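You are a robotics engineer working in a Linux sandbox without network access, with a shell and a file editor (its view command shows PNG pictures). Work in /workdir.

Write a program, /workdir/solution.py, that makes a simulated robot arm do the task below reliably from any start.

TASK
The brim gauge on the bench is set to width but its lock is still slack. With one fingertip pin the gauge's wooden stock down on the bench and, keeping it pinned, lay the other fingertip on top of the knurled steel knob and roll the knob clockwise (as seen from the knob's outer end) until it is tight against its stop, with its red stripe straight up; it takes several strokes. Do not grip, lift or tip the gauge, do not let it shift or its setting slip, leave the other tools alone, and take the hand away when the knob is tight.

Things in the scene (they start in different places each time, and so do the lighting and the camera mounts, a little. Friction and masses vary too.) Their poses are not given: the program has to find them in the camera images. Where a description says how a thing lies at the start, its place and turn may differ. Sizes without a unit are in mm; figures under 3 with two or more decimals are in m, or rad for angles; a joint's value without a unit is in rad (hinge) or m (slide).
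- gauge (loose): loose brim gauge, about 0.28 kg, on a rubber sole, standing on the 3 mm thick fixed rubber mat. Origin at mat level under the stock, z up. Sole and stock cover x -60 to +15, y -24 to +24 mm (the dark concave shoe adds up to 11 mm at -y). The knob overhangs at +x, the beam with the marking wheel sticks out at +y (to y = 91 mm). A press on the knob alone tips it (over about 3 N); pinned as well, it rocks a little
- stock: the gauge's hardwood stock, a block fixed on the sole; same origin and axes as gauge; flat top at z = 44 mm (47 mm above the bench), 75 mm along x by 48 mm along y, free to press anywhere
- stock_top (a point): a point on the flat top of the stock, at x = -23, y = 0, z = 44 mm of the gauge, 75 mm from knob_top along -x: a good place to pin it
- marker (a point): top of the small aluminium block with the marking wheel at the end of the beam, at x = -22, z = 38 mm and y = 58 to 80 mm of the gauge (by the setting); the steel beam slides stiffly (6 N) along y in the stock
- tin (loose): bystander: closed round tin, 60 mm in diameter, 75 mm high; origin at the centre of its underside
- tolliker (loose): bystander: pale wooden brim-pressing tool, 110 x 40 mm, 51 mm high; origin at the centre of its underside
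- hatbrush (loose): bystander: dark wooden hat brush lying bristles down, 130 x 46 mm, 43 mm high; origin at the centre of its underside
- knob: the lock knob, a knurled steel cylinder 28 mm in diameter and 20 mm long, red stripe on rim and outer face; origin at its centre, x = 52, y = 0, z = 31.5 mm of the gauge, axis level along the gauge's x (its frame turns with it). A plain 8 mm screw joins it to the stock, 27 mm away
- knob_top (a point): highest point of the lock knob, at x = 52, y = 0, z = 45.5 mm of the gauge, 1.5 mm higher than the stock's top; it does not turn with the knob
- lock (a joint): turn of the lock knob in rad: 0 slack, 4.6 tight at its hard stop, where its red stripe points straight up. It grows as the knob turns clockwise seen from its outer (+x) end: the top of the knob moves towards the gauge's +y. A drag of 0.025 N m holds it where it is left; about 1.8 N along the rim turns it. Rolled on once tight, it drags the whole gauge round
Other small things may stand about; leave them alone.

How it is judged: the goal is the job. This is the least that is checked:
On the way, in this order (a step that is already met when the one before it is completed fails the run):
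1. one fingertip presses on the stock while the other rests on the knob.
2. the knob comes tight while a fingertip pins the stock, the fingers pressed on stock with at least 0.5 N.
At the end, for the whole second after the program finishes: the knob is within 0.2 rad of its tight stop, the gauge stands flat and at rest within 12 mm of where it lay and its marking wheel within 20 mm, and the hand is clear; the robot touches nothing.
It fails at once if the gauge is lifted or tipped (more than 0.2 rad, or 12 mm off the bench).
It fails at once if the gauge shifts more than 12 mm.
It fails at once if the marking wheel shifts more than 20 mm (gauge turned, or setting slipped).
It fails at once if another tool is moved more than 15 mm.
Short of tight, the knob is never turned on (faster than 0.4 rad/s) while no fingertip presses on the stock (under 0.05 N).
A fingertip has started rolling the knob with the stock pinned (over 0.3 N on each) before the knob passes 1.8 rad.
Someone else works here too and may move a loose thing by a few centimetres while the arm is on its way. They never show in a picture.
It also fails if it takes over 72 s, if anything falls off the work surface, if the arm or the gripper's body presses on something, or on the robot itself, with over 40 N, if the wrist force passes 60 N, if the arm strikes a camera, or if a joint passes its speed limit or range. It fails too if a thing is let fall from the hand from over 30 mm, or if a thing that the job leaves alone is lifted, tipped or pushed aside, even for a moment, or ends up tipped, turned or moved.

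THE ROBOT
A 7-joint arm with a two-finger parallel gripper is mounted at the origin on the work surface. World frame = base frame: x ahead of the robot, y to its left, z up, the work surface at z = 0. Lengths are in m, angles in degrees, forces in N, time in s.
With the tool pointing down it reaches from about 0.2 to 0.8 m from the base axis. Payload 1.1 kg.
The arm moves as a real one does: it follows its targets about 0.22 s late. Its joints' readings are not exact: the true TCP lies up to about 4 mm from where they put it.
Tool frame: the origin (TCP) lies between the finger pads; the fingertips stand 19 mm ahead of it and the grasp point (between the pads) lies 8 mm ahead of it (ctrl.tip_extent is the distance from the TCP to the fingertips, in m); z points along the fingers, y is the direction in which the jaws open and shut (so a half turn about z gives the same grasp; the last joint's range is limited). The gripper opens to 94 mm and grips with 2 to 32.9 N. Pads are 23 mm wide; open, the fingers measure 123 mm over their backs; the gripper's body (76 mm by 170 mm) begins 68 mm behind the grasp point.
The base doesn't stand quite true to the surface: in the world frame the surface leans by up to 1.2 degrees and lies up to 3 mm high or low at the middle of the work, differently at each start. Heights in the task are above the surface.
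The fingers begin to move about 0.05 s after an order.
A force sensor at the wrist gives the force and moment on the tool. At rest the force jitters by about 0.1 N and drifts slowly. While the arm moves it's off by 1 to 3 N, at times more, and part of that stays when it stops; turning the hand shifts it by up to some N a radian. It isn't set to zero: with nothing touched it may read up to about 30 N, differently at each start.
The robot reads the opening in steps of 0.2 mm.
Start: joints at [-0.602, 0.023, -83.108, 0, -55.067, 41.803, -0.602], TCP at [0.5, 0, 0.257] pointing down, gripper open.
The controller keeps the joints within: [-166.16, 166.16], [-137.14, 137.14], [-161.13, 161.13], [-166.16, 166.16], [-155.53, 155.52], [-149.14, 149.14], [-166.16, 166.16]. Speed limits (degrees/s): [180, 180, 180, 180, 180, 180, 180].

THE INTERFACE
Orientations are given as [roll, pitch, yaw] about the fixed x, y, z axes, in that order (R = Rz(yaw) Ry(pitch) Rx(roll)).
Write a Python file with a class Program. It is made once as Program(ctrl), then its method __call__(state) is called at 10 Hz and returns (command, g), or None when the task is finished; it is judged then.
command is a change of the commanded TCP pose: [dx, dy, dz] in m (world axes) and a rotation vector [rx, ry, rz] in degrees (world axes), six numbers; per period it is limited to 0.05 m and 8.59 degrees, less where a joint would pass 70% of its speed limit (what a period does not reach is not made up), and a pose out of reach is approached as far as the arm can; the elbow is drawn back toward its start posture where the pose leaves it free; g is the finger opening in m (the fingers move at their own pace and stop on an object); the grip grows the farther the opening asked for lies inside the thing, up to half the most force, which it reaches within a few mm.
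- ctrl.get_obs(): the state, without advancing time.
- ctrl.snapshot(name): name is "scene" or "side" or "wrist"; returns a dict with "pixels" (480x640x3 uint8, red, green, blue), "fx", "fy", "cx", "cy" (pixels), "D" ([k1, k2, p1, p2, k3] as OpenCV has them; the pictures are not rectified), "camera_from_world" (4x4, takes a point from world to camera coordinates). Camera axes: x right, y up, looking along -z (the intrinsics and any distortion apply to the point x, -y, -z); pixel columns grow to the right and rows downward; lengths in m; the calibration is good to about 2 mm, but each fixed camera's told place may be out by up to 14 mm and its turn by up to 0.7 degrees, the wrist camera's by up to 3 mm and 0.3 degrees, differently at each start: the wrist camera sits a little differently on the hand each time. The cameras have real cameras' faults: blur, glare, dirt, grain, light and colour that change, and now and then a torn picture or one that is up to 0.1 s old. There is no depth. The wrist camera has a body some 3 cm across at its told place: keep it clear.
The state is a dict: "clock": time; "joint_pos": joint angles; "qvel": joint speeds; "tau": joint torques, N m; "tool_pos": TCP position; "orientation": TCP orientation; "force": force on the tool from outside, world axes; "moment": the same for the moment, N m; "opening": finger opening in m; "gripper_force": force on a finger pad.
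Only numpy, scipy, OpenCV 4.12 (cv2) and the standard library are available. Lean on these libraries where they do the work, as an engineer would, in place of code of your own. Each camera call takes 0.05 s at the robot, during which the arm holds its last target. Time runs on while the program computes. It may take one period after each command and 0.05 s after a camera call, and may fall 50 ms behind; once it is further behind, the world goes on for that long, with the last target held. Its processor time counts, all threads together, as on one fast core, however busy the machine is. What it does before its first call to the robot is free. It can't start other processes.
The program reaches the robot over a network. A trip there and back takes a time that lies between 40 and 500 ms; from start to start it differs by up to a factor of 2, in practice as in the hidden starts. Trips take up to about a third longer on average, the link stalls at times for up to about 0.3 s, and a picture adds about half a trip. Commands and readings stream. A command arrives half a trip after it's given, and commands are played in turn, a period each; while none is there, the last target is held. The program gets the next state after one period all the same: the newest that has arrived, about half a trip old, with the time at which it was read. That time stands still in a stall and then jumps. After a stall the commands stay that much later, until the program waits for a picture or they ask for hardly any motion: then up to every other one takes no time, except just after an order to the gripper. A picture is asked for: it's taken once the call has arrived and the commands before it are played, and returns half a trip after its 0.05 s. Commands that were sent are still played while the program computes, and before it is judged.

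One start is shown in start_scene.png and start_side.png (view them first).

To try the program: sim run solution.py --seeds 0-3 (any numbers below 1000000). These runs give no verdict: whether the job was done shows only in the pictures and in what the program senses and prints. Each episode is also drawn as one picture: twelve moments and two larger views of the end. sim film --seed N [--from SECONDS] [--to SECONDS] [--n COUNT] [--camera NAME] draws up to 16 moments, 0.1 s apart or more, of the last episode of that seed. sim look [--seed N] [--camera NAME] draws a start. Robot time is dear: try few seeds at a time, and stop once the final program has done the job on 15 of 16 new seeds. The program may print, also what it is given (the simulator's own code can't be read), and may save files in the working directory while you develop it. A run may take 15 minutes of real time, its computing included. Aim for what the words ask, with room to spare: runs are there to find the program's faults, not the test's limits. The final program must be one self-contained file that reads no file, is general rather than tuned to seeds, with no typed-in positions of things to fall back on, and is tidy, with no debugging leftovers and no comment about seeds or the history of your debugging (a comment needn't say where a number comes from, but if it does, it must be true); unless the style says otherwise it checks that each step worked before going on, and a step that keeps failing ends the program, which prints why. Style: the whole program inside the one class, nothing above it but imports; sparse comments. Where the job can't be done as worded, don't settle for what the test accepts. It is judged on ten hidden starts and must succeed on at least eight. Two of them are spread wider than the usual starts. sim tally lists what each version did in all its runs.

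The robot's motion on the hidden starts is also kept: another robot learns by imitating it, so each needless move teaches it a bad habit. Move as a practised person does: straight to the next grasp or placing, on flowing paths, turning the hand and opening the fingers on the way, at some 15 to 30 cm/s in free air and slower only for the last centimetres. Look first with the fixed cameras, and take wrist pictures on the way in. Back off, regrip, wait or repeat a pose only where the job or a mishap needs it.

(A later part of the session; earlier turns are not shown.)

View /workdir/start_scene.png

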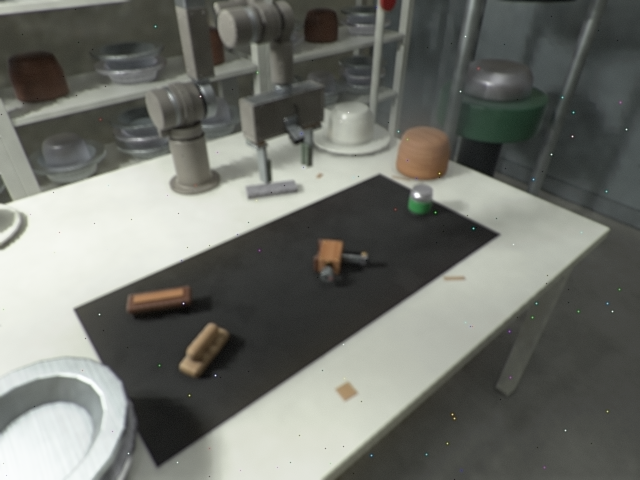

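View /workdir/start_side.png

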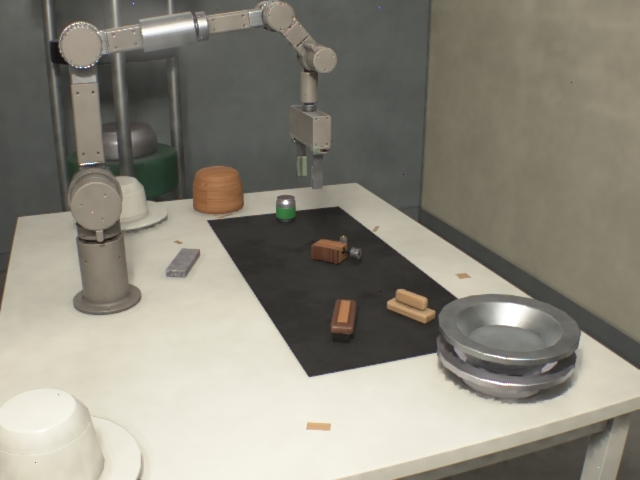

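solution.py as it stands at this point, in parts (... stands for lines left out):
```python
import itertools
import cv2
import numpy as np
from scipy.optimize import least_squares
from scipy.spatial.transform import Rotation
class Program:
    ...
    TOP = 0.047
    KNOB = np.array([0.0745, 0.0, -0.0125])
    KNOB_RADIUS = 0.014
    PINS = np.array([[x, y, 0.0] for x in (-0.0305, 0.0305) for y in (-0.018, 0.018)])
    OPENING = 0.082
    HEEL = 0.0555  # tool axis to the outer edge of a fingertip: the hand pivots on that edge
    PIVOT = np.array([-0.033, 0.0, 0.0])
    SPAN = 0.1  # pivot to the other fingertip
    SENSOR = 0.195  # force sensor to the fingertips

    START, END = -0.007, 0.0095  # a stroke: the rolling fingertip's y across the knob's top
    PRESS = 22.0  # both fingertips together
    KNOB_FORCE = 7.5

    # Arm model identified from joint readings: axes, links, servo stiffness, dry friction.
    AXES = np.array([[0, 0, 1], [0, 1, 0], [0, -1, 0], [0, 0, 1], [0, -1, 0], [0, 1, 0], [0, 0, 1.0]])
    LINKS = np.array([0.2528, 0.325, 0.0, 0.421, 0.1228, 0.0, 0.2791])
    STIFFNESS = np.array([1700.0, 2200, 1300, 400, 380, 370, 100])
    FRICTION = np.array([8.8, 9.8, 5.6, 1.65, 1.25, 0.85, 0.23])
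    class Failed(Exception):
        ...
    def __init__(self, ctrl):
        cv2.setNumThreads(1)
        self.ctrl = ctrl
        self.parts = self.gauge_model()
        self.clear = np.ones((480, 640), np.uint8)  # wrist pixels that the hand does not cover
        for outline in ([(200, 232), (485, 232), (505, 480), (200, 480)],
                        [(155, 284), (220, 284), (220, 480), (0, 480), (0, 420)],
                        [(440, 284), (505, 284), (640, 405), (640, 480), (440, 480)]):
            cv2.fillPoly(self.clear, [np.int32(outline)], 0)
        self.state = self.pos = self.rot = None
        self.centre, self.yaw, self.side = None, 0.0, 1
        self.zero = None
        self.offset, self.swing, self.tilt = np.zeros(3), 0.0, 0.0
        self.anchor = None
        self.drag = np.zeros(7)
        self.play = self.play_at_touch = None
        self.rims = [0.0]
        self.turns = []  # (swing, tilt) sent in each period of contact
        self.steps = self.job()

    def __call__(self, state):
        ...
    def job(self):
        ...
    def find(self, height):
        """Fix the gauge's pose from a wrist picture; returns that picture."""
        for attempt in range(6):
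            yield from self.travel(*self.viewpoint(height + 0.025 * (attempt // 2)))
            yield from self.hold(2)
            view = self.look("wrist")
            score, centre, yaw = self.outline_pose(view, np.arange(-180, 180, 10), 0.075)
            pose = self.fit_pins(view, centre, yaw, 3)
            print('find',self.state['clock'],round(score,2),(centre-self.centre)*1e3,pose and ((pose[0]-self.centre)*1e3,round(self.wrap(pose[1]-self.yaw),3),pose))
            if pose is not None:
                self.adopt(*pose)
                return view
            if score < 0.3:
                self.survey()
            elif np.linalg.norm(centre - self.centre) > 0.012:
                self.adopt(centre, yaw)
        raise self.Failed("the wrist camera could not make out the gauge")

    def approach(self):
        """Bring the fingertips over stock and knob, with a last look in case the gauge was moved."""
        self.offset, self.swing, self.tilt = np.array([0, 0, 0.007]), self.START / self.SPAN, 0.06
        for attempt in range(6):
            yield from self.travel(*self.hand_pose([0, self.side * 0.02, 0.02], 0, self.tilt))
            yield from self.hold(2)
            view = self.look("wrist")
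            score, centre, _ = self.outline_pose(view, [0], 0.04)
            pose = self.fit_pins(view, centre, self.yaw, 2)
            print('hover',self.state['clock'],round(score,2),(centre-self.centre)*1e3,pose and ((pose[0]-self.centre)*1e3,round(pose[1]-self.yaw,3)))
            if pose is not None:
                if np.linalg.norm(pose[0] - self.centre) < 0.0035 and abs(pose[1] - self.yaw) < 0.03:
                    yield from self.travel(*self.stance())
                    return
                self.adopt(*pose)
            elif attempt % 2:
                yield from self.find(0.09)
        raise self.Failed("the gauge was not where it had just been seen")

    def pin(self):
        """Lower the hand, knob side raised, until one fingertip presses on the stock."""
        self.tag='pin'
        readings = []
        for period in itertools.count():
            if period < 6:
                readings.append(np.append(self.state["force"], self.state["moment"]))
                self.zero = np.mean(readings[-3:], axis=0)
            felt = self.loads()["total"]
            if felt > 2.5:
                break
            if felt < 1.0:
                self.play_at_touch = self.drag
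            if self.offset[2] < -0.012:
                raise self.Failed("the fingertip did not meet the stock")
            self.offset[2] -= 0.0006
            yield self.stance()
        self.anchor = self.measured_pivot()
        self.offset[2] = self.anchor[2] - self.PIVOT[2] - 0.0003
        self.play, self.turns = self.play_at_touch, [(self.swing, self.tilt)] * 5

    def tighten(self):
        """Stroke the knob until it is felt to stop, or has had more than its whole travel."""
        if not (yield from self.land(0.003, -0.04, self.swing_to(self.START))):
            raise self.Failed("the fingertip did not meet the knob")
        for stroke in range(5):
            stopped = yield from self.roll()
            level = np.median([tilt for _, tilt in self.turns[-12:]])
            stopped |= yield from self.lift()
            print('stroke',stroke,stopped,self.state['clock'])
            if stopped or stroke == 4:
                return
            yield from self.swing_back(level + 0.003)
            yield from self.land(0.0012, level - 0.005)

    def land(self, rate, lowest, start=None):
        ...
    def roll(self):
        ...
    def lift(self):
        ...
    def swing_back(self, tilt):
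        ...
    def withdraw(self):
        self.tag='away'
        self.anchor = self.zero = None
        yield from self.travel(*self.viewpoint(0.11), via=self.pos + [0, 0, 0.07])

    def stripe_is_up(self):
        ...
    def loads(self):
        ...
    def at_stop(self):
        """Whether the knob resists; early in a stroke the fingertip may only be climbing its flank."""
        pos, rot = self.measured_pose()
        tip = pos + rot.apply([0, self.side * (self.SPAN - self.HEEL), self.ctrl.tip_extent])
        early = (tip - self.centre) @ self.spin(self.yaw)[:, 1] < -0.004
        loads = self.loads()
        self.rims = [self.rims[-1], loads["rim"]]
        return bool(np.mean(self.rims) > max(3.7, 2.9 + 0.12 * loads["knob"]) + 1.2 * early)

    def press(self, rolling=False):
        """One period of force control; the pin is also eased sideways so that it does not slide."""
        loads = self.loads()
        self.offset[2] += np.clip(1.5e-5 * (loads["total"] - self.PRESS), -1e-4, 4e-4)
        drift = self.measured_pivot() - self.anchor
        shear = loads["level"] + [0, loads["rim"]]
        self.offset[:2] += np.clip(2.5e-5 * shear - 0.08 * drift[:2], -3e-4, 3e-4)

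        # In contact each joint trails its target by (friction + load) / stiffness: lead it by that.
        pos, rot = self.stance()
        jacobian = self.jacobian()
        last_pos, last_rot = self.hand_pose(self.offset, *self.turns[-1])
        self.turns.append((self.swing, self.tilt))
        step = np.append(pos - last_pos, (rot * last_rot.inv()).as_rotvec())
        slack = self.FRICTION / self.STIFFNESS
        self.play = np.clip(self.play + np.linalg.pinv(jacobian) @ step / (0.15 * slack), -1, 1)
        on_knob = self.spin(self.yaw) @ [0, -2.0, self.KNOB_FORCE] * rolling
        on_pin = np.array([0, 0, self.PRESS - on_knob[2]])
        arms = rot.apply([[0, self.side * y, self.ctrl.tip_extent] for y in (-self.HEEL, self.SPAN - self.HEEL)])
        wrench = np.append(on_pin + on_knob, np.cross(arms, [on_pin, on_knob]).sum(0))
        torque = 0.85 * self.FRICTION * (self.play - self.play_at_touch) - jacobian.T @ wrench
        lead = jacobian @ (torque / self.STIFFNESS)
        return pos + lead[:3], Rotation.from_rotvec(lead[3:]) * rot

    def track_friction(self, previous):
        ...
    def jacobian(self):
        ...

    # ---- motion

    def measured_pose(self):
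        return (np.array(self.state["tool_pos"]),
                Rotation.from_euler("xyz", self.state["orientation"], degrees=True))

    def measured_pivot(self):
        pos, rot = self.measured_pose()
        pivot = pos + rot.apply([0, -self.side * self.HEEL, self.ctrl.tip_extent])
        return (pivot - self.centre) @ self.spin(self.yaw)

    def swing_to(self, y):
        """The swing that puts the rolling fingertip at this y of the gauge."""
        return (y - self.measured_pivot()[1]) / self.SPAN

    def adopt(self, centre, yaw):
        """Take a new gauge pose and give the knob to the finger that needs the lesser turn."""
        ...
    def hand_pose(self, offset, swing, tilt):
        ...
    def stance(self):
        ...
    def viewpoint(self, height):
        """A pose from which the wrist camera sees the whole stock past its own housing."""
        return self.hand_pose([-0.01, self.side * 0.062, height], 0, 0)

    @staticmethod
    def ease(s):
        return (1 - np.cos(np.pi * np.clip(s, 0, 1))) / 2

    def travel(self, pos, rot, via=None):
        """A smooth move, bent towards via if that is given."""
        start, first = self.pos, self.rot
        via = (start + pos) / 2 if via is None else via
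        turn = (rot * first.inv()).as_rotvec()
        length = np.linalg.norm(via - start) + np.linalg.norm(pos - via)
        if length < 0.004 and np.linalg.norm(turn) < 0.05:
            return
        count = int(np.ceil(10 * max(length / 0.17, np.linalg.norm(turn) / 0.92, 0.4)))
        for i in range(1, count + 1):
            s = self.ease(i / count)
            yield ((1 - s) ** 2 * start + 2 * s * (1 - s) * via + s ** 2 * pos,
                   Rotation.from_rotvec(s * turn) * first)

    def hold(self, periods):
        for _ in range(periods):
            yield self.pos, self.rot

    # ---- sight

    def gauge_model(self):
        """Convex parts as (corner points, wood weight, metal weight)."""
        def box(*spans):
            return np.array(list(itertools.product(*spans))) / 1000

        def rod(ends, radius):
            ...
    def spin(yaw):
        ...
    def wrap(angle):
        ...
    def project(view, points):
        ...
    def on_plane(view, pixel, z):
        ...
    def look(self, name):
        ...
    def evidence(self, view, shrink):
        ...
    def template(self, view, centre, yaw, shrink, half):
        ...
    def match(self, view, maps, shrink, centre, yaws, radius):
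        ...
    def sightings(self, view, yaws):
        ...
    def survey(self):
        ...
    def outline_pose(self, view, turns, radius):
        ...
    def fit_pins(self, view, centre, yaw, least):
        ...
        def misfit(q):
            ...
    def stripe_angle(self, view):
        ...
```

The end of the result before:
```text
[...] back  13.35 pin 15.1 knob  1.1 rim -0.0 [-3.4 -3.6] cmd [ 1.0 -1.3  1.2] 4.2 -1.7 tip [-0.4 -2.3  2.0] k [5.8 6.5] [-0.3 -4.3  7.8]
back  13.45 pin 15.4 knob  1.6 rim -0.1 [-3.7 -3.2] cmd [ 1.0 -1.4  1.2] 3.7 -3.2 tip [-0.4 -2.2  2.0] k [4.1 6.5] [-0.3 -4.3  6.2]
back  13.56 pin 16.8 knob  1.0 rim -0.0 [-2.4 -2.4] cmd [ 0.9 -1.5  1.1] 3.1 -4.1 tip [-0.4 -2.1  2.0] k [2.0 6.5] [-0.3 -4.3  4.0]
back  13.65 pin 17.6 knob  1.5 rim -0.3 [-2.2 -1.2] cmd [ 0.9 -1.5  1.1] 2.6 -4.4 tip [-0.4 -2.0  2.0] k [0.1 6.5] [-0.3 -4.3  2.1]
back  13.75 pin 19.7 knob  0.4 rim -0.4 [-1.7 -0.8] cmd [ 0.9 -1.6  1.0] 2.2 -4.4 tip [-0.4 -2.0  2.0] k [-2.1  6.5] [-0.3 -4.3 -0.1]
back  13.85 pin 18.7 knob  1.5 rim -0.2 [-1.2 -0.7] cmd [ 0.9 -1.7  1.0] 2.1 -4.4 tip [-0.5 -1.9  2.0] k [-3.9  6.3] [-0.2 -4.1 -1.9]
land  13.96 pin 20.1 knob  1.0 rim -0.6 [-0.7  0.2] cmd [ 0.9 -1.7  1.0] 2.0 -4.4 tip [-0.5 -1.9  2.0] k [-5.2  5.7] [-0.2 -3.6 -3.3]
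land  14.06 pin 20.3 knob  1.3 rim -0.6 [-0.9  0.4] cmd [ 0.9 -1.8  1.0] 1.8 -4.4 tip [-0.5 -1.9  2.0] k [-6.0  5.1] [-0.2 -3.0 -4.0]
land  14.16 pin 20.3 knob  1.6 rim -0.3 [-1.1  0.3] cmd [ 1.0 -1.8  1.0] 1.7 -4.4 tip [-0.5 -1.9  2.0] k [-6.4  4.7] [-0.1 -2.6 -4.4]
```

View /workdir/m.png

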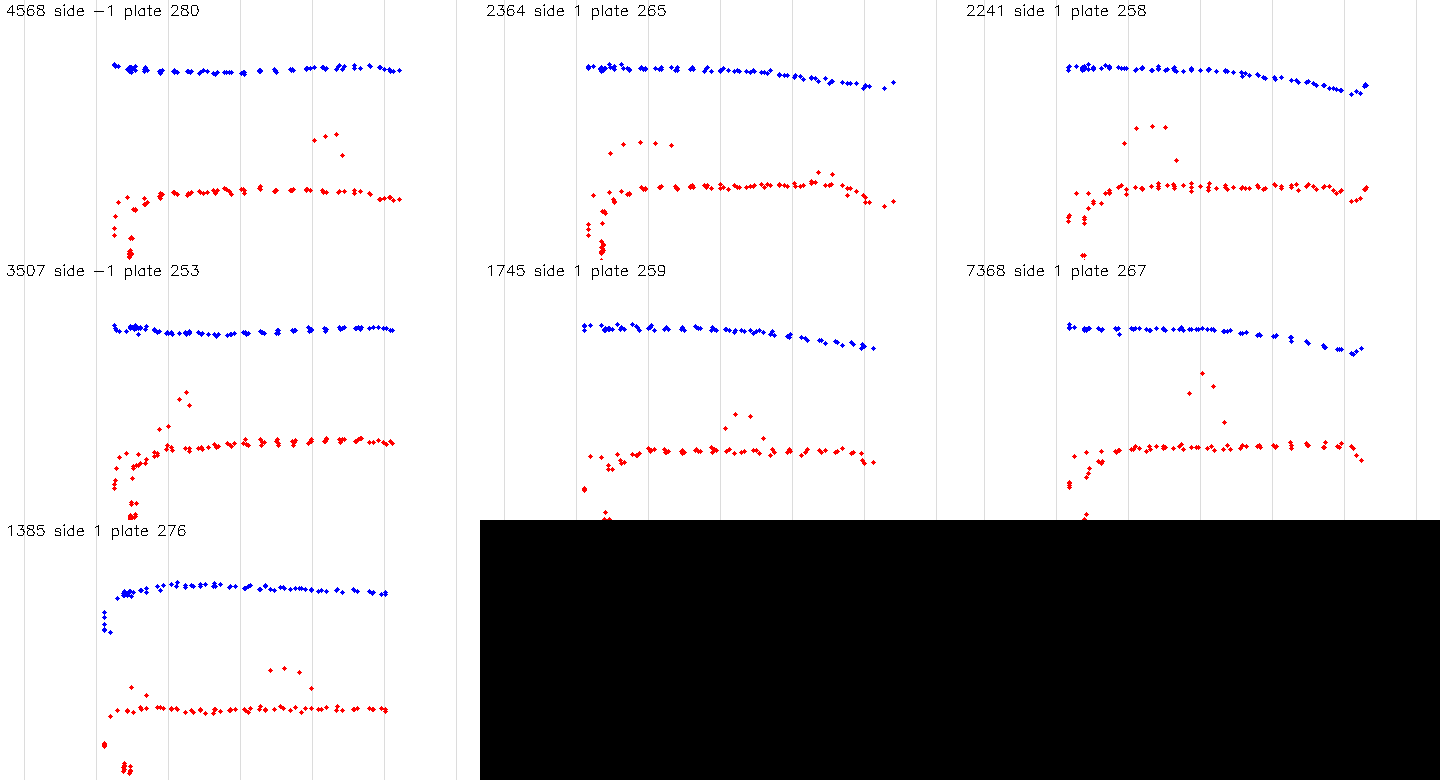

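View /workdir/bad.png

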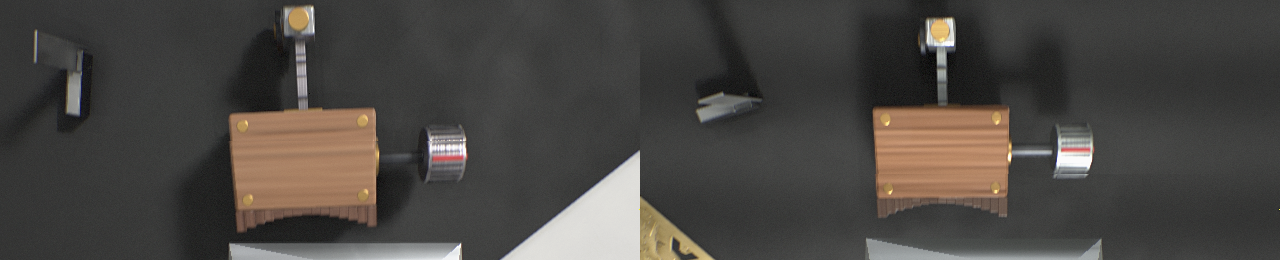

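```bash
cd /workdir; python3 - <<'E'
import re
s=open('solution.py').read()
s=''.join(l for l in s.splitlines(True) if not re.match(r"\s*(print\('|self\.tag=)",l))
def between(a,b,new):
    global s
    i=s.index(a);j=s.index(b,i);s=s[:i]+new+s[j:]
def rep(a,b):
    global s
    assert a in s,a
    s=s.replace(a,b)
rep('''(attempt // 2)))
            yield from self.hold(2)
''','''(attempt // 2)), settle=2)
''')
rep('''0, self.tilt))
            yield from self.hold(2)
''','''0, self.tilt), settle=2)
''')
rep('score, centre, _ = self.outline_pose(view, [0], 0.04)','_, centre, _ = self.outline_pose(view, [0], 0.04)')
rep('via=self.pos + [0, 0, 0.07])','via=self.pos + [0, 0, 0.07], settle=2)')
rep('def travel(self, pos, rot, via=None):','def travel(self, pos, rot, via=None, settle=0):')
rep('"""A smooth move, bent towards via if that is given."""','"""A smooth move, bent towards via if given, then some periods for the arm to catch up."""')
rep('for i in range(1, count + 1):','for i in range(1, count + settle + 1):')
between('    def hold(self','    # ---- sight','')
rep('''        self.play, self.turns = self.play_at_touch, [(self.swing, self.tilt)] * 5
''','''        self.play, self.turns = self.play_at_touch, [(self.swing, self.tilt)] * 5
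        yield from self.bear_down()

    def bear_down(self):
        """Go on only with the stock firmly pinned."""
        for _ in range(40):
            if self.loads()["pin"] > 5.0:
                return
            yield self.press()
        raise self.Failed("the stock could not be kept pinned")
''')
rep('''        for stroke in range(5):
''','''        for strokes_left in range(5, -1, -1):
            yield from self.bear_down()
''')
rep('stopped or stroke == 4','stopped or not strokes_left')
rep('self.PRESS), -1e-4, 4e-4)','self.PRESS), -2e-4, 4e-4)')
rep('max(3.7, 2.9 + 0.12','max(3.9, 3.05 + 0.12')
rep('KNOB_FORCE = 7.5','KNOB_FORCE = 8.0')
rep('''        pos, rot = self.measured_pose()
        tip = pos + rot.apply([0, self.side * (self.SPAN - self.HEEL), self.ctrl.tip_extent])
        early = (tip - self.centre) @ self.spin(self.yaw)[:, 1] < -0.004
''','''        early = self.measured_tip(self.SPAN)[1] < -0.004
''')
between('    def measured_pivot','    def swing_to','''    def measured_tip(self, reach=0.0):
        """The pivot, or a point that far from it towards the other fingertip, in the gauge frame."""
        pos, rot = self.measured_pose()
        tip = pos + rot.apply([0, self.side * (reach - self.HEEL), self.ctrl.tip_extent])
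        return (tip - self.centre) @ self.spin(self.yaw)

''')
s=s.replace('measured_pivot()','measured_tip()')
rep("    HOVER" if "    HOVER" in s else "    OPENING","    OPENING")
rep('''        self.zero = None
        self.offset''','''        self.zero = None  # wrist reading with nothing touched
        self.offset''')
rep('''        self.anchor = None
        self.drag = np.zeros(7)
''','''        self.anchor = None  # where the pinning fingertip came down
        self.drag = np.zeros(7)
''')
rep('''        arms = rot.apply([[0, self.side * y, self.ctrl.tip_extent] for y in (-self.HEEL, self.SPAN - self.HEEL)])
''','''        arms = rot.apply([[0, self.side * (reach - self.HEEL), self.ctrl.tip_extent]
                          for reach in (0, self.SPAN)])
''')
open('solution.py','w').write(s)
E
cat > wrap.txt <<'E'

_P=Program
FAKE=0
class Program(_P):
    def __init__(s,ctrl):
        s.log=[];s.pics=[];s.tag='-';s.first=None;s.n=0
        np.set_printoptions(precision=1,suppress=True)
        class C:
            tip_extent=ctrl.tip_extent
            get_obs=ctrl.get_obs
            def snapshot(_,n):
                x=ctrl.snapshot(n); s.pics.append((n,x,s.centre,s.yaw,s.state['clock'])); return x
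        super().__init__(C())
    def fit_pins(s,view,centre,yaw,least):
        r=super().fit_pins(view,centre,yaw,least)
        print('pins',least,round(s.state['clock'],1),r and ((r[0]-s.centre)*1e3,round(float(s.wrap(r[1]-s.yaw)),3)))
        return r
    def stripe_angle(s,v):
        r=super().stripe_angle(v);print('stripe',r);return r
    def fake(s,turn):
        a=np.random.default_rng(int(abs(s.centre[0])*1e6)).uniform(0,6.28)
        s.centre=s.centre+0.035*np.array([np.cos(a),np.sin(a),0]);s.yaw+=turn;print('fake',np.cos(a),np.sin(a),turn)
    def survey(s):
        super().survey();s.n+=1
        if FAKE and s.n==1: s.fake(.25)
    def approach(s):
        if FAKE and s.first is None: s.first=1;s.fake(.25*(int(s.centre[0]*1e5)%2))
        yield from super().approach()
    def __call__(s,st):
        r=super().__call__(st)
        ld=s.loads() if s.zero is not None else None
        g=s.steps;names=[]
        while getattr(g,'gi_yieldfrom',None) is not None: g=g.gi_yieldfrom;names.append(g.__name__)
        s.log.append(dict(tag=(names or '-')[-1][:5],st=st,ld=ld,off=np.array(s.offset),sw=s.swing,tilt=s.tilt,c=s.centre,yaw=s.yaw,side=s.side,pos=s.pos))
        if r is None:
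            import pickle,time,zlib
            h=zlib.crc32(s.log[0]['st']['force'].tobytes())%10000
            L=s.log;R=[l['ld']['pin'] for l in L if l['tag'] in('roll','lift','swing','land')]
            print('id',h,'strokes',sum(a['tag']!='roll' and b['tag']=='roll' for a,b in zip(L,L[1:])),'min pin',R and round(min(R),1),'at',s.centre*1e3)
            pickle.dump((s.log,s.pics),open(f'data/r_{time.time_ns()}_{h}.pkl','wb'))
        return r
E
cat solution.py wrap.txt | sed 's/^FAKE=0/FAKE=1/' > dev_nudge.py; sim run dev_nudge.py --seeds 17-20 | grep -v -e drawn -e printed; python3 show.py 4; cat solution.py
```

View /workdir/m.png

```text
seed 17: ran (26.11 s, 0.66 s of it while the program computed)
  peaks (forces smoothed over 0.04 s; joint_speed as a share of its limit): {'wrist_N': 26.73, 'joint_speed': 0.35}
    fake 0.08729467923257703 0.9961825329615459 0.25
    pins 3 1.5 (array([  3.5, -36.8,   2.3]), -0.297)
    fake 0.3912350229836923 0.9202908001229556 0.25
    pins 2 2.5 None
    pins 2 2.5 None
    pins 3 3.5 (array([-14. , -32.2,   1.9]), -0.256)
    pins 2 4.4 (array([ 0.6, -0.4,  0.1]), 0.005)
    pins 3 24.6 (array([ 0.3, -0.5,  1.8]), 0.005)
    stripe -0.006347957943852094
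    The knob is tight, its stripe straight up.
    id 3605 strokes 4 min pin 10.4 at [567.3  19.7  52.9]
seed 18: ran (23.95 s, 0.45 s of it while the program computed)
  peaks (forces smoothed over 0.04 s; joint_speed as a share of its limit): {'wrist_N': 26.68, 'joint_speed': 0.48}
    fake -0.2731965271808513 -0.9619582410563997 0.25
    pins 3 2.1 (array([ 5.4, 15. ,  3.6]), -0.323)
    fake -0.5728588024578414 0.8196540687671646 0.25
    pins 2 2.9 (array([ 21.1, -29.5,  -0. ]), -0.207)
    pins 2 3.8 (array([-1. ,  0.3,  0. ]), -0.019)
    pins 3 22.4 (array([-1.1,  1.1,  0.1]), -0.043)
    stripe 0.016620758952549972
    The knob is tight, its stripe straight up.
    id 7598 strokes 4 min pin 8.6 at [427.  137.1  50.7]
seed 19: ran (30.04 s, 0.62 s of it while the program computed)
  peaks (forces smoothed over 0.04 s; joint_speed as a share of its limit): {'wrist_N': 25.91, 'joint_speed': 0.37}
    fake 0.9161565362349104 -0.40082065953996326 0.25
    pins 3 2.4 (array([-25.5,  14.3,   3.9]), -0.192)
    fake -0.6473667291663513 -0.7621786653852625 0.25
    pins 2 3.5 None
    pins 2 3.5 None
    pins 3 4.5 (array([22.8, 25.8,  0.1]), -0.249)
    pins 2 5.6 (array([ 1.1,  3.3, -0. ]), 0.001)
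    pins 3 28.5 (array([-0.5,  0.5, -0.1]), 0.048)
    stripe -0.0029619130360509288
    The knob is tight, its stripe straight up.
    id 7780 strokes 5 min pin 9.2 at [555.  156.5  50.9]
seed 20: ran (24.17 s, 0.61 s of it while the program computed)
  peaks (forces smoothed over 0.04 s; joint_speed as a share of its limit): {'wrist_N': 26.02, 'joint_speed': 0.48}
    fake 0.6843357764729334 0.7291670213601184 0.25
    pins 3 2.4 (array([-21. , -20.4,   4.2]), -0.328)
    fake 0.9226204987724004 -0.38570897739742477 0.0
    pins 2 3.3 (array([-31.6,  13.5,   0.5]), -0.002)
    pins 2 4.1 (array([-0.2, -0.1, -0.1]), -0.001)
    pins 3 22.6 (array([-1. , -0.6,  3.2]), 0.0)
    stripe -0.023161323733402718
    The knob is tight, its stripe straight up.
    id 4600 strokes 4 min pin 6.7 at [494.1 -66.1  54.8]
4 run
import itertools

import cv2
import numpy as np
from scipy.optimize import least_squares
from scipy.spatial.transform import Rotation


class Program:
    """Pins the brim gauge with one fingertip and rolls its lock knob tight with the other.

    The gauge frame used here has the task's axes and its origin at the centre of the stock's top.
    """

    TOP = 0.047
    KNOB = np.array([0.0745, 0.0, -0.0125])
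    KNOB_RADIUS = 0.014
    PINS = np.array([[x, y, 0.0] for x in (-0.0305, 0.0305) for y in (-0.018, 0.018)])

    OPENING = 0.082
    HEEL = 0.0555  # tool axis to the outer edge of a fingertip: the hand pivots on that edge
    PIVOT = np.array([-0.033, 0.0, 0.0])
    SPAN = 0.1  # pivot to the other fingertip
    SENSOR = 0.195  # force sensor to the fingertips

    START, END = -0.007, 0.0095  # a stroke: the rolling fingertip's y across the knob's top
    PRESS = 22.0  # both fingertips together
    KNOB_FORCE = 8.0

    # Arm model identified from joint readings: axes, links, servo stiffness, dry friction.
    AXES = np.array([[0, 0, 1], [0, 1, 0], [0, -1, 0], [0, 0, 1], [0, -1, 0], [0, 1, 0], [0, 0, 1.0]])
    LINKS = np.array([0.2528, 0.325, 0.0, 0.421, 0.1228, 0.0, 0.2791])
    STIFFNESS = np.array([1700.0, 2200, 1300, 400, 380, 370, 100])
    FRICTION = np.array([8.8, 9.8, 5.6, 1.65, 1.25, 0.85, 0.23])

    class Failed(Exception):
        pass

    def __init__(self, ctrl):
        cv2.setNumThreads(1)
        self.ctrl = ctrl
        self.parts = self.gauge_model()
        self.clear = np.ones((480, 640), np.uint8)  # wrist pixels that the hand does not cover
        for outline in ([(200, 232), (485, 232), (505, 480), (200, 480)],
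                        [(155, 284), (220, 284), (220, 480), (0, 480), (0, 420)],
                        [(440, 284), (505, 284), (640, 405), (640, 480), (440, 480)]):
            cv2.fillPoly(self.clear, [np.int32(outline)], 0)
        self.state = self.pos = self.rot = None
        self.centre, self.yaw, self.side = None, 0.0, 1
        self.zero = None  # wrist reading with nothing touched
        self.offset, self.swing, self.tilt = np.zeros(3), 0.0, 0.0
        self.anchor = None  # where the pinning fingertip came down
        self.drag = np.zeros(7)
        self.play = self.play_at_touch = None
        self.rims = [0.0]
        self.turns = []  # (swing, tilt) sent in each period of contact
        self.steps = self.job()

    def __call__(self, state):
        previous, self.state = self.state, state
        if previous is None:
            self.pos, self.rot = self.measured_pose()
        else:
            self.track_friction(previous)
            if self.zero is not None and state["clock"] <= previous["clock"]:
                return np.zeros(6), self.OPENING  # the link has stalled: do not press on blind
        target = next(self.steps, None)
        if target is None:
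            return None
        pos, rot = target
        command = np.append(pos - self.pos, (rot * self.rot.inv()).as_rotvec(degrees=True))
        self.pos, self.rot = pos, rot
        return command, self.OPENING

    # ---- the job

    def job(self):
        try:
            self.survey()
            yield from self.find(0.09)
            for _ in range(3):
                yield from self.approach()
                yield from self.pin()
                yield from self.tighten()
                yield from self.withdraw()
                if (yield from self.stripe_is_up()):
                    print("The knob is tight, its stripe straight up.")
                    return
            raise self.Failed("the red stripe did not come to the top")
        except self.Failed as reason:
            print(f"Stopped: {reason}.")
            if self.anchor is not None:
                yield from self.lift()
            if self.zero is not None:
                yield from self.withdraw()

    def find(self, height):
        """Fix the gauge's pose from a wrist picture; returns that picture."""
        for attempt in range(6):
            yield from self.travel(*self.viewpoint(height + 0.025 * (attempt // 2)), settle=2)
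            view = self.look("wrist")
            score, centre, yaw = self.outline_pose(view, np.arange(-180, 180, 10), 0.075)
            pose = self.fit_pins(view, centre, yaw, 3)
            if pose is not None:
                self.adopt(*pose)
                return view
            if score < 0.3:
                self.survey()
            elif np.linalg.norm(centre - self.centre) > 0.012:
                self.adopt(centre, yaw)
        raise self.Failed("the wrist camera could not make out the gauge")

    def approach(self):
        """Bring the fingertips over stock and knob, with a last look in case the gauge was moved."""
        self.offset, self.swing, self.tilt = np.array([0, 0, 0.007]), self.START / self.SPAN, 0.06
        for attempt in range(6):
            yield from self.travel(*self.hand_pose([0, self.side * 0.02, 0.02], 0, self.tilt), settle=2)
            view = self.look("wrist")
            _, centre, _ = self.outline_pose(view, [0], 0.04)
            pose = self.fit_pins(view, centre, self.yaw, 2)
            if pose is not None:
                if np.linalg.norm(pose[0] - self.centre) < 0.0035 and abs(pose[1] - self.yaw) < 0.03:
                    yield from self.travel(*self.stance())
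                    return
                self.adopt(*pose)
            elif attempt % 2:
                yield from self.find(0.09)
        raise self.Failed("the gauge was not where it had just been seen")

    def pin(self):
        """Lower the hand, knob side raised, until one fingertip presses on the stock."""
        readings = []
        for period in itertools.count():
            if period < 6:
                readings.append(np.append(self.state["force"], self.state["moment"]))
                self.zero = np.mean(readings[-3:], axis=0)
            felt = self.loads()["total"]
            if felt > 2.5:
                break
            if felt < 1.0:
                self.play_at_touch = self.drag
            if self.offset[2] < -0.012:
                raise self.Failed("the fingertip did not meet the stock")
            self.offset[2] -= 0.0006
            yield self.stance()
        self.anchor = self.measured_tip()
        self.offset[2] = self.anchor[2] - self.PIVOT[2] - 0.0003
        self.play, self.turns = self.play_at_touch, [(self.swing, self.tilt)] * 5
        yield from self.bear_down()

    def bear_down(self):
        """Go on only with the stock firmly pinned."""
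        for _ in range(40):
            if self.loads()["pin"] > 5.0:
                return
            yield self.press()
        raise self.Failed("the stock could not be kept pinned")

    def tighten(self):
        """Stroke the knob until it is felt to stop, or has had more than its whole travel."""
        if not (yield from self.land(0.003, -0.04, self.swing_to(self.START))):
            raise self.Failed("the fingertip did not meet the knob")
        for strokes_left in range(5, -1, -1):
            yield from self.bear_down()
            stopped = yield from self.roll()
            level = np.median([tilt for _, tilt in self.turns[-12:]])
            stopped |= yield from self.lift()
            if stopped or not strokes_left:
                return
            yield from self.swing_back(level + 0.003)
            yield from self.land(0.0012, level - 0.005)

    def land(self, rate, lowest, start=None):
        """Tilt about the pinning fingertip; returns True once the other rests on the knob."""
        while self.loads()["knob"] < 2.8:
            if self.tilt < lowest:
                return False
            self.tilt -= rate
            if start is not None:
                self.swing += np.clip(start - self.swing, -0.005, 0.005)
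            yield self.press()
        return True

    def roll(self):
        """One stroke; returns True as soon as the knob is felt to stop."""
        self.rims = [0.0]
        for swing in np.linspace(self.swing, self.swing_to(self.END), 19)[1:]:
            if self.at_stop():
                return True
            # The force read now answers the tilt sent about four periods ago.
            answered = np.mean([tilt for _, tilt in self.turns[-5:-2]])
            excess = self.loads()["knob"] - self.KNOB_FORCE
            self.swing, self.tilt = swing, answered + 2.8e-4 * (excess + 1.5 * max(excess - 5, 0))
            yield self.press(rolling=True)
        return False

    def lift(self):
        """Raise the rolling fingertip; returns True if the tail of the stroke met the stop."""
        tilt, stopped = self.tilt, False
        for i in range(1, 5):
            self.tilt = tilt + 0.03 * self.ease(i / 4)
            yield self.press()
            stopped |= self.at_stop()
        return stopped

    def swing_back(self, tilt):
        """Return the raised fingertip to the start of a stroke, sinking to the given tilt."""
        start, end, raised = self.swing, self.swing_to(self.START), self.tilt
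        for i in range(1, 14):
            self.swing = start + (end - start) * self.ease(i / 11)
            self.tilt = raised + (tilt - raised) * self.ease((i - 6) / 7)
            yield self.press()

    def withdraw(self):
        self.anchor = self.zero = None
        yield from self.travel(*self.viewpoint(0.11), via=self.pos + [0, 0, 0.07], settle=2)

    def stripe_is_up(self):
        for _ in range(2):
            angle = self.stripe_angle((yield from self.find(0.11)))
            if angle is not None and abs(angle) < 0.12:
                return True
        return False

    # ---- touch

    def loads(self):
        """Fingertip forces: down on stock and knob, along the knob's rim, and level in gauge axes."""
        force = self.state["force"] - self.zero[:3]
        rot = self.measured_pose()[1]
        arm = rot.apply([0, -self.side * self.HEEL, self.SENSOR])
        moment = self.state["moment"] - self.zero[3:] - np.cross(arm, force)
        knob = -moment @ self.spin(self.yaw + self.swing)[:, 1] / self.SPAN
        return {"total": force[2], "pin": force[2] - knob, "knob": knob, "rim": -moment[2] / self.SPAN,
                "level": force[:2] @ self.spin(self.yaw)[:2, :2]}

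    def at_stop(self):
        """Whether the knob resists; early in a stroke the fingertip may only be climbing its flank."""
        early = self.measured_tip(self.SPAN)[1] < -0.004
        loads = self.loads()
        self.rims = [self.rims[-1], loads["rim"]]
        return bool(np.mean(self.rims) > max(3.9, 3.05 + 0.12 * loads["knob"]) + 1.2 * early)

    def press(self, rolling=False):
        """One period of force control; the pin is also eased sideways so that it does not slide."""
        loads = self.loads()
        self.offset[2] += np.clip(1.5e-5 * (loads["total"] - self.PRESS), -2e-4, 4e-4)
        drift = self.measured_tip() - self.anchor
        shear = loads["level"] + [0, loads["rim"]]
        self.offset[:2] += np.clip(2.5e-5 * shear - 0.08 * drift[:2], -3e-4, 3e-4)

        # In contact each joint trails its target by (friction + load) / stiffness: lead it by that.
        pos, rot = self.stance()
        jacobian = self.jacobian()
        last_pos, last_rot = self.hand_pose(self.offset, *self.turns[-1])
        self.turns.append((self.swing, self.tilt))
        step = np.append(pos - last_pos, (rot * last_rot.inv()).as_rotvec())
        slack = self.FRICTION / self.STIFFNESS
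        self.play = np.clip(self.play + np.linalg.pinv(jacobian) @ step / (0.15 * slack), -1, 1)
        on_knob = self.spin(self.yaw) @ [0, -2.0, self.KNOB_FORCE] * rolling
        on_pin = np.array([0, 0, self.PRESS - on_knob[2]])
        arms = rot.apply([[0, self.side * (reach - self.HEEL), self.ctrl.tip_extent]
                          for reach in (0, self.SPAN)])
        wrench = np.append(on_pin + on_knob, np.cross(arms, [on_pin, on_knob]).sum(0))
        torque = 0.85 * self.FRICTION * (self.play - self.play_at_touch) - jacobian.T @ wrench
        lead = jacobian @ (torque / self.STIFFNESS)
        return pos + lead[:3], Rotation.from_rotvec(lead[3:]) * rot

    def track_friction(self, previous):
        """Keep each joint's friction torque as a share (-1..1) of what it takes to slide."""
        speed = np.asarray(self.state["qvel"])
        wound = self.drag + (self.state["tau"] - previous["tau"]) / self.FRICTION
        self.drag = np.where(np.abs(speed) > 0.6, np.sign(speed), np.clip(wound, -1, 1))

    def jacobian(self):
        turn, point, joints = np.eye(3), np.zeros(3), []
        for axis, link, angle in zip(self.AXES, self.LINKS, np.radians(self.state["joint_pos"])):
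            joints.append((turn @ axis, point))
            turn = turn @ cv2.Rodrigues(axis * angle)[0]
            point = point + turn[:, 2] * link
        return np.array([np.append(np.cross(axis, point - at), axis) for axis, at in joints]).T

    # ---- motion

    def measured_pose(self):
        return (np.array(self.state["tool_pos"]),
                Rotation.from_euler("xyz", self.state["orientation"], degrees=True))

    def measured_tip(self, reach=0.0):
        """The pivot, or a point that far from it towards the other fingertip, in the gauge frame."""
        pos, rot = self.measured_pose()
        tip = pos + rot.apply([0, self.side * (reach - self.HEEL), self.ctrl.tip_extent])
        return (tip - self.centre) @ self.spin(self.yaw)

    def swing_to(self, y):
        """The swing that puts the rolling fingertip at this y of the gauge."""
        return (y - self.measured_tip()[1]) / self.SPAN

    def adopt(self, centre, yaw):
        """Take a new gauge pose and give the knob to the finger that needs the lesser turn."""
        self.centre, self.yaw = centre, yaw
        self.side = 1 if self.rot.apply([0, 1, 0]) @ self.spin(yaw)[:, 0] > 0 else -1

    def hand_pose(self, offset, swing, tilt):
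        """TCP pose with the pivot at an offset from its place on the stock, swung and tilted about it."""
        pivot = self.centre + self.spin(self.yaw) @ (self.PIVOT + offset)
        turn = Rotation.from_euler("yz", [-tilt, self.yaw + swing])
        down = Rotation.from_euler("xz", [np.pi, self.side * np.pi / 2])
        return pivot + turn.apply([self.HEEL, 0, self.ctrl.tip_extent]), turn * down

    def stance(self):
        return self.hand_pose(self.offset, self.swing, self.tilt)

    def viewpoint(self, height):
        """A pose from which the wrist camera sees the whole stock past its own housing."""
        return self.hand_pose([-0.01, self.side * 0.062, height], 0, 0)

    @staticmethod
    def ease(s):
        return (1 - np.cos(np.pi * np.clip(s, 0, 1))) / 2

    def travel(self, pos, rot, via=None, settle=0):
        """A smooth move, bent towards via if given, then some periods for the arm to catch up."""
        start, first = self.pos, self.rot
        via = (start + pos) / 2 if via is None else via
        turn = (rot * first.inv()).as_rotvec()
        length = np.linalg.norm(via - start) + np.linalg.norm(pos - via)
        if length < 0.004 and np.linalg.norm(turn) < 0.05:
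            return
        count = int(np.ceil(10 * max(length / 0.17, np.linalg.norm(turn) / 0.92, 0.4)))
        for i in range(1, count + settle + 1):
            s = self.ease(i / count)
            yield ((1 - s) ** 2 * start + 2 * s * (1 - s) * via + s ** 2 * pos,
                   Rotation.from_rotvec(s * turn) * first)

    # ---- sight

    def gauge_model(self):
        """Convex parts as (corner points, wood weight, metal weight)."""
        def box(*spans):
            return np.array(list(itertools.product(*spans))) / 1000

        def rod(ends, radius):
            turn = np.linspace(0, 2 * np.pi, 12, endpoint=False)
            return np.array([[x, radius * np.sin(a), radius * np.cos(a) - 12.5]
                             for x in ends for a in turn]) / 1000

        return [(box((-37.5, 37.5), (-24, 24), (-41, 0)), 1, 0),
                (box((-37.5, 37.5), (-31, -24), (-41, -3)), 0.3, 0),
                (rod((37.5, 64.5), 4), 0, 0.3),
                (rod((64.5, 84.5), 14), -1, 1),
                (box((-3, 4), (24, 60), (-17, -10)), 0, 1),
                (box((-6, 7), (58, 80), (-20, -6)), 0, 1)]

    @staticmethod
    def spin(yaw):
        return Rotation.from_euler("z", yaw).as_matrix()

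    @staticmethod
    def wrap(angle):
        return (angle + np.pi) % (2 * np.pi) - np.pi

    @staticmethod
    def project(view, points):
        h = np.atleast_2d(points) @ view["P"][:, :3].T + view["P"][:, 3]
        return h[:, :2] / h[:, 2:]

    @staticmethod
    def on_plane(view, pixel, z):
        ray = np.linalg.solve(view["P"][:, :3], [pixel[0], pixel[1], 1.0])
        return view["eye"] + ray * (z - view["eye"][2]) / ray[2]

    def look(self, name):
        """An undistorted picture, white-balanced on the mat, with its projection."""
        shot = self.ctrl.snapshot(name)
        K = np.array([[shot["fx"], 0, shot["cx"]], [0, shot["fy"], shot["cy"]], [0, 0, 1]])
        T = np.asarray(shot["camera_from_world"])
        image = cv2.undistort(cv2.medianBlur(shot["pixels"], 3), K, np.asarray(shot["D"]))
        view = {"P": K @ np.diag([1, -1, -1]) @ T[:3], "eye": np.linalg.inv(T)[:3, 3]}
        if name == "wrist":
            valid = self.clear
        else:
            valid = np.zeros((480, 640), np.uint8)
            reach = [[x, y, 0.03] for x in (0.25, 0.8) for y in (-0.4, 0.4)]
            cv2.fillConvexPoly(valid, cv2.convexHull(np.int32(self.project(view, reach))), 1)
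        sample = image[::4, ::4][valid[::4, ::4] > 0].astype(np.float32)
        level = sample.sum(1)
        mat = np.median(sample[level <= np.median(level)], axis=0) + 1
        view["rgb"] = cv2.transform(image.astype(np.float32), np.diag(mat.mean() / mat))
        view["valid"] = valid.astype(np.float32)
        return view

    def evidence(self, view, shrink):
        """Maps of how much each pixel looks like wood (-1..1) and like bright metal (0..1)."""
        rgb, valid = (cv2.resize(view[k], None, fx=1 / shrink, fy=1 / shrink,
                                 interpolation=cv2.INTER_AREA) for k in ("rgb", "valid"))
        r, g, b = cv2.split(rgb)
        warmth = np.minimum(r - b, 2.5 * (r - g)) / (r + b + 30)
        wood = np.clip((warmth - 0.09) / 0.05, -1, 1)
        glow = cv2.morphologyEx(np.log(b + 10), cv2.MORPH_TOPHAT, np.ones((25, 25), np.uint8))
        metal = np.clip(glow / 0.5, 0, 1) * (wood < 0.5)
        return np.dstack([wood * valid, metal * valid]).astype(np.float32)

    def template(self, view, centre, yaw, shrink, half):
        """The gauge as it would look at this pose, scaled so that a perfect match scores 1 per map."""
        turn = self.spin(yaw)
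        eye = turn.T @ (view["eye"] - centre)
        middle = self.project(view, centre)[0]
        image = np.zeros((2 * half + 1, 2 * half + 1, 2), np.float32)
        body = np.zeros(image.shape[:2], np.uint8)
        for points, wood, metal in sorted(
                self.parts, key=lambda part: part[0].mean(0)[:2] @ eye[:2]):
            pixels = (self.project(view, points @ turn.T + centre) - middle) / shrink + half
            hull = cv2.convexHull(np.int32(np.round(pixels * 16)))
            cv2.fillConvexPoly(image, hull, (wood, metal), shift=4)
            cv2.fillConvexPoly(body, hull, 1, shift=4)
        ring = cv2.dilate(body, np.ones((half // 8 * 2 + 1,) * 2, np.uint8)) > body
        area = np.maximum(image, 0).sum((0, 1))
        image[ring] = -area / ring.sum()
        return image / (area * [4, 1]).astype(np.float32)

    def match(self, view, maps, shrink, centre, yaws, radius):
        """For each yaw, the best score and centre within radius of the given centre."""
        scale = np.linalg.norm(np.cross(view["P"][0, :3], view["P"][2, :3])) / shrink
        scale /= view["P"][2] @ np.append(centre, 1)
        half, span = int(0.105 * scale), int(radius * scale) + 1
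        pixel = (self.project(view, centre)[0] + 0.5) / shrink - 0.5
        shift = np.float32([[1, 0, half + span - pixel[0]], [0, 1, half + span - pixel[1]]])
        window = cv2.warpAffine(maps, shift, (2 * (half + span) + 1,) * 2)
        scores, centres = [], []
        for yaw in yaws:
            fit = cv2.matchTemplate(window, self.template(view, centre, yaw, shrink, half), cv2.TM_CCORR)
            _, score, _, at = cv2.minMaxLoc(fit)
            found = (pixel + at - span + 0.5) * shrink - 0.5
            scores.append(score)
            centres.append(self.on_plane(view, found, centre[2]))
        return np.array(scores), np.array(centres)

    def sightings(self, view, yaws):
        """Scores and centres, by yaw, for each large wooden thing in a fixed camera's picture."""
        maps = self.evidence(view, 1)
        blobs = cv2.morphologyEx(np.uint8(maps[..., 0] > 0), cv2.MORPH_OPEN, np.ones((5, 5), np.uint8))
        _, _, stats, middles = cv2.connectedComponentsWithStats(blobs)
        largest = [i for i in 1 + np.argsort(-stats[1:, 4])[:5] if stats[i, 4] > 100]
        spots = [self.on_plane(view, middles[i], self.TOP / 2) + [0, 0, self.TOP / 2] for i in largest]
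        return [self.match(view, maps, 1, spot, yaws, 0.035) for spot in spots]

    def survey(self):
        """Rough gauge pose from the two fixed cameras; one will do if it is hidden from the other."""
        yaws = np.radians(np.arange(0, 360, 10))
        hidden = np.full(len(yaws), 0.3), [None] * len(yaws)
        for _ in range(3):
            views = [self.look("scene"), self.look("side")]
            options = []
            for pair in itertools.product(*[self.sightings(view, yaws) + [hidden] for view in views]):
                scores = pair[0][0] + pair[1][0]
                i = np.argmax(scores)
                seen = [(view["eye"], centres[i]) for view, (_, centres) in zip(views, pair)
                        if centres[i] is not None]
                if seen and np.linalg.norm(seen[0][1] - seen[-1][1]) < 0.12:
                    options.append((scores[i], yaws[i], seen))
            score, yaw, seen = max(options, key=lambda option: option[0], default=(0, 0, []))
            if score > 1.05:
                break
        else:
            raise self.Failed("the fixed cameras did not show the gauge")
        # Each camera fixes the bearing much better than the range: cross the lines of sight.
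        rows, sums = [], []
        for eye, centre in seen:
            along = (centre - eye)[:2] / np.linalg.norm((centre - eye)[:2])
            for axis in (np.array([-along[1], along[0]]), 0.4 * along):
                rows.append(axis)
                sums.append(axis @ centre[:2])
        self.adopt(np.append(np.linalg.lstsq(rows, sums, rcond=None)[0], self.TOP), yaw)

    def outline_pose(self, view, turns, radius):
        """Score, centre and yaw of the best match near the present pose, over turns in degrees."""
        maps = self.evidence(view, 4)
        turns = np.radians(turns)
        scores, centres = self.match(view, maps, 4, self.centre, self.yaw + turns, radius)
        i = np.argmax(scores + 0.12 * np.cos(turns))
        yaws = self.yaw + turns[i] + np.radians(np.arange(-6, 7, 2))
        scores, centres = self.match(view, maps, 4, centres[i], yaws, 0.006)
        i = np.argmax(scores)
        return scores[i], centres[i], yaws[i]

    def fit_pins(self, view, centre, yaw, least):
        """Refine a pose on the stock's brass pins; None unless at least so many are seen."""
        r, g, b = cv2.split(view["rgb"])
        brass = (2 * g - r - b) / (r + g + b + 30)
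        expected = self.project(view, self.PINS @ self.spin(yaw).T + centre)
        mm = np.linalg.norm(expected[0] - expected[2]) / 61
        spots = cv2.GaussianBlur(brass, (0, 0), 1.3 * mm) - cv2.GaussianBlur(brass, (0, 0), 3 * mm)
        spots *= view["valid"]
        span = int(5 * mm)
        pins, seen = [], []
        for pin, pixel in zip(self.PINS, np.round(expected)):
            patch = cv2.getRectSubPix(spots, (2 * span + 1,) * 2, tuple(pixel))
            _, peak, _, at = cv2.minMaxLoc(patch)
            if peak < 0.008 or cv2.getRectSubPix(view["valid"], (3, 3), tuple(pixel)).min() < 1:
                continue
            _, labels = cv2.connectedComponents(np.uint8(patch > peak / 2))
            m = cv2.moments((patch - peak / 2) * (labels == labels[at[1], at[0]]))
            pins.append(pin)
            seen.append(pixel - span + [m["m10"] / m["m00"], m["m01"] / m["m00"]])
        if len(pins) < least:
            return None

        def misfit(q):
            errors = self.project(view, np.array(pins) @ self.spin(q[3]).T + q[:3]) - seen
            return np.append(errors / mm, (q[2] - centre[2]) * (1000 if len(pins) == 2 else 0))

        fit = least_squares(misfit, np.append(centre, yaw), method="lm")
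        if np.abs(fit.fun).max() > 0.7 or abs(fit.x[2] - self.TOP) > 0.016:
            return None
        return fit.x[:3], fit.x[3]

    def stripe_angle(self, view):
        """The red stripe's angle from straight up (negative short of tight), or None if it is not seen."""
        angles = np.linspace(-1.3, 1.3, 105)
        along, angle = np.meshgrid(np.linspace(-0.007, 0.007, 15), angles)
        rim = np.dstack([along, self.KNOB_RADIUS * np.sin(angle), self.KNOB_RADIUS * np.cos(angle)])
        points = (rim.reshape(-1, 3) + self.KNOB) @ self.spin(self.yaw).T + self.centre
        pixels = np.float32(self.project(view, points)).reshape(len(angles), -1, 2)
        r, g, b = cv2.split(cv2.remap(view["rgb"], pixels, None, cv2.INTER_LINEAR))
        red = np.median((r - np.maximum(g, b)) / (r + 30), axis=1)
        if red.max() - np.median(red) < 0.1:
            return None
        return np.average(angles, weights=np.maximum(red - (red.max() + np.median(red)) / 2, 0))
```

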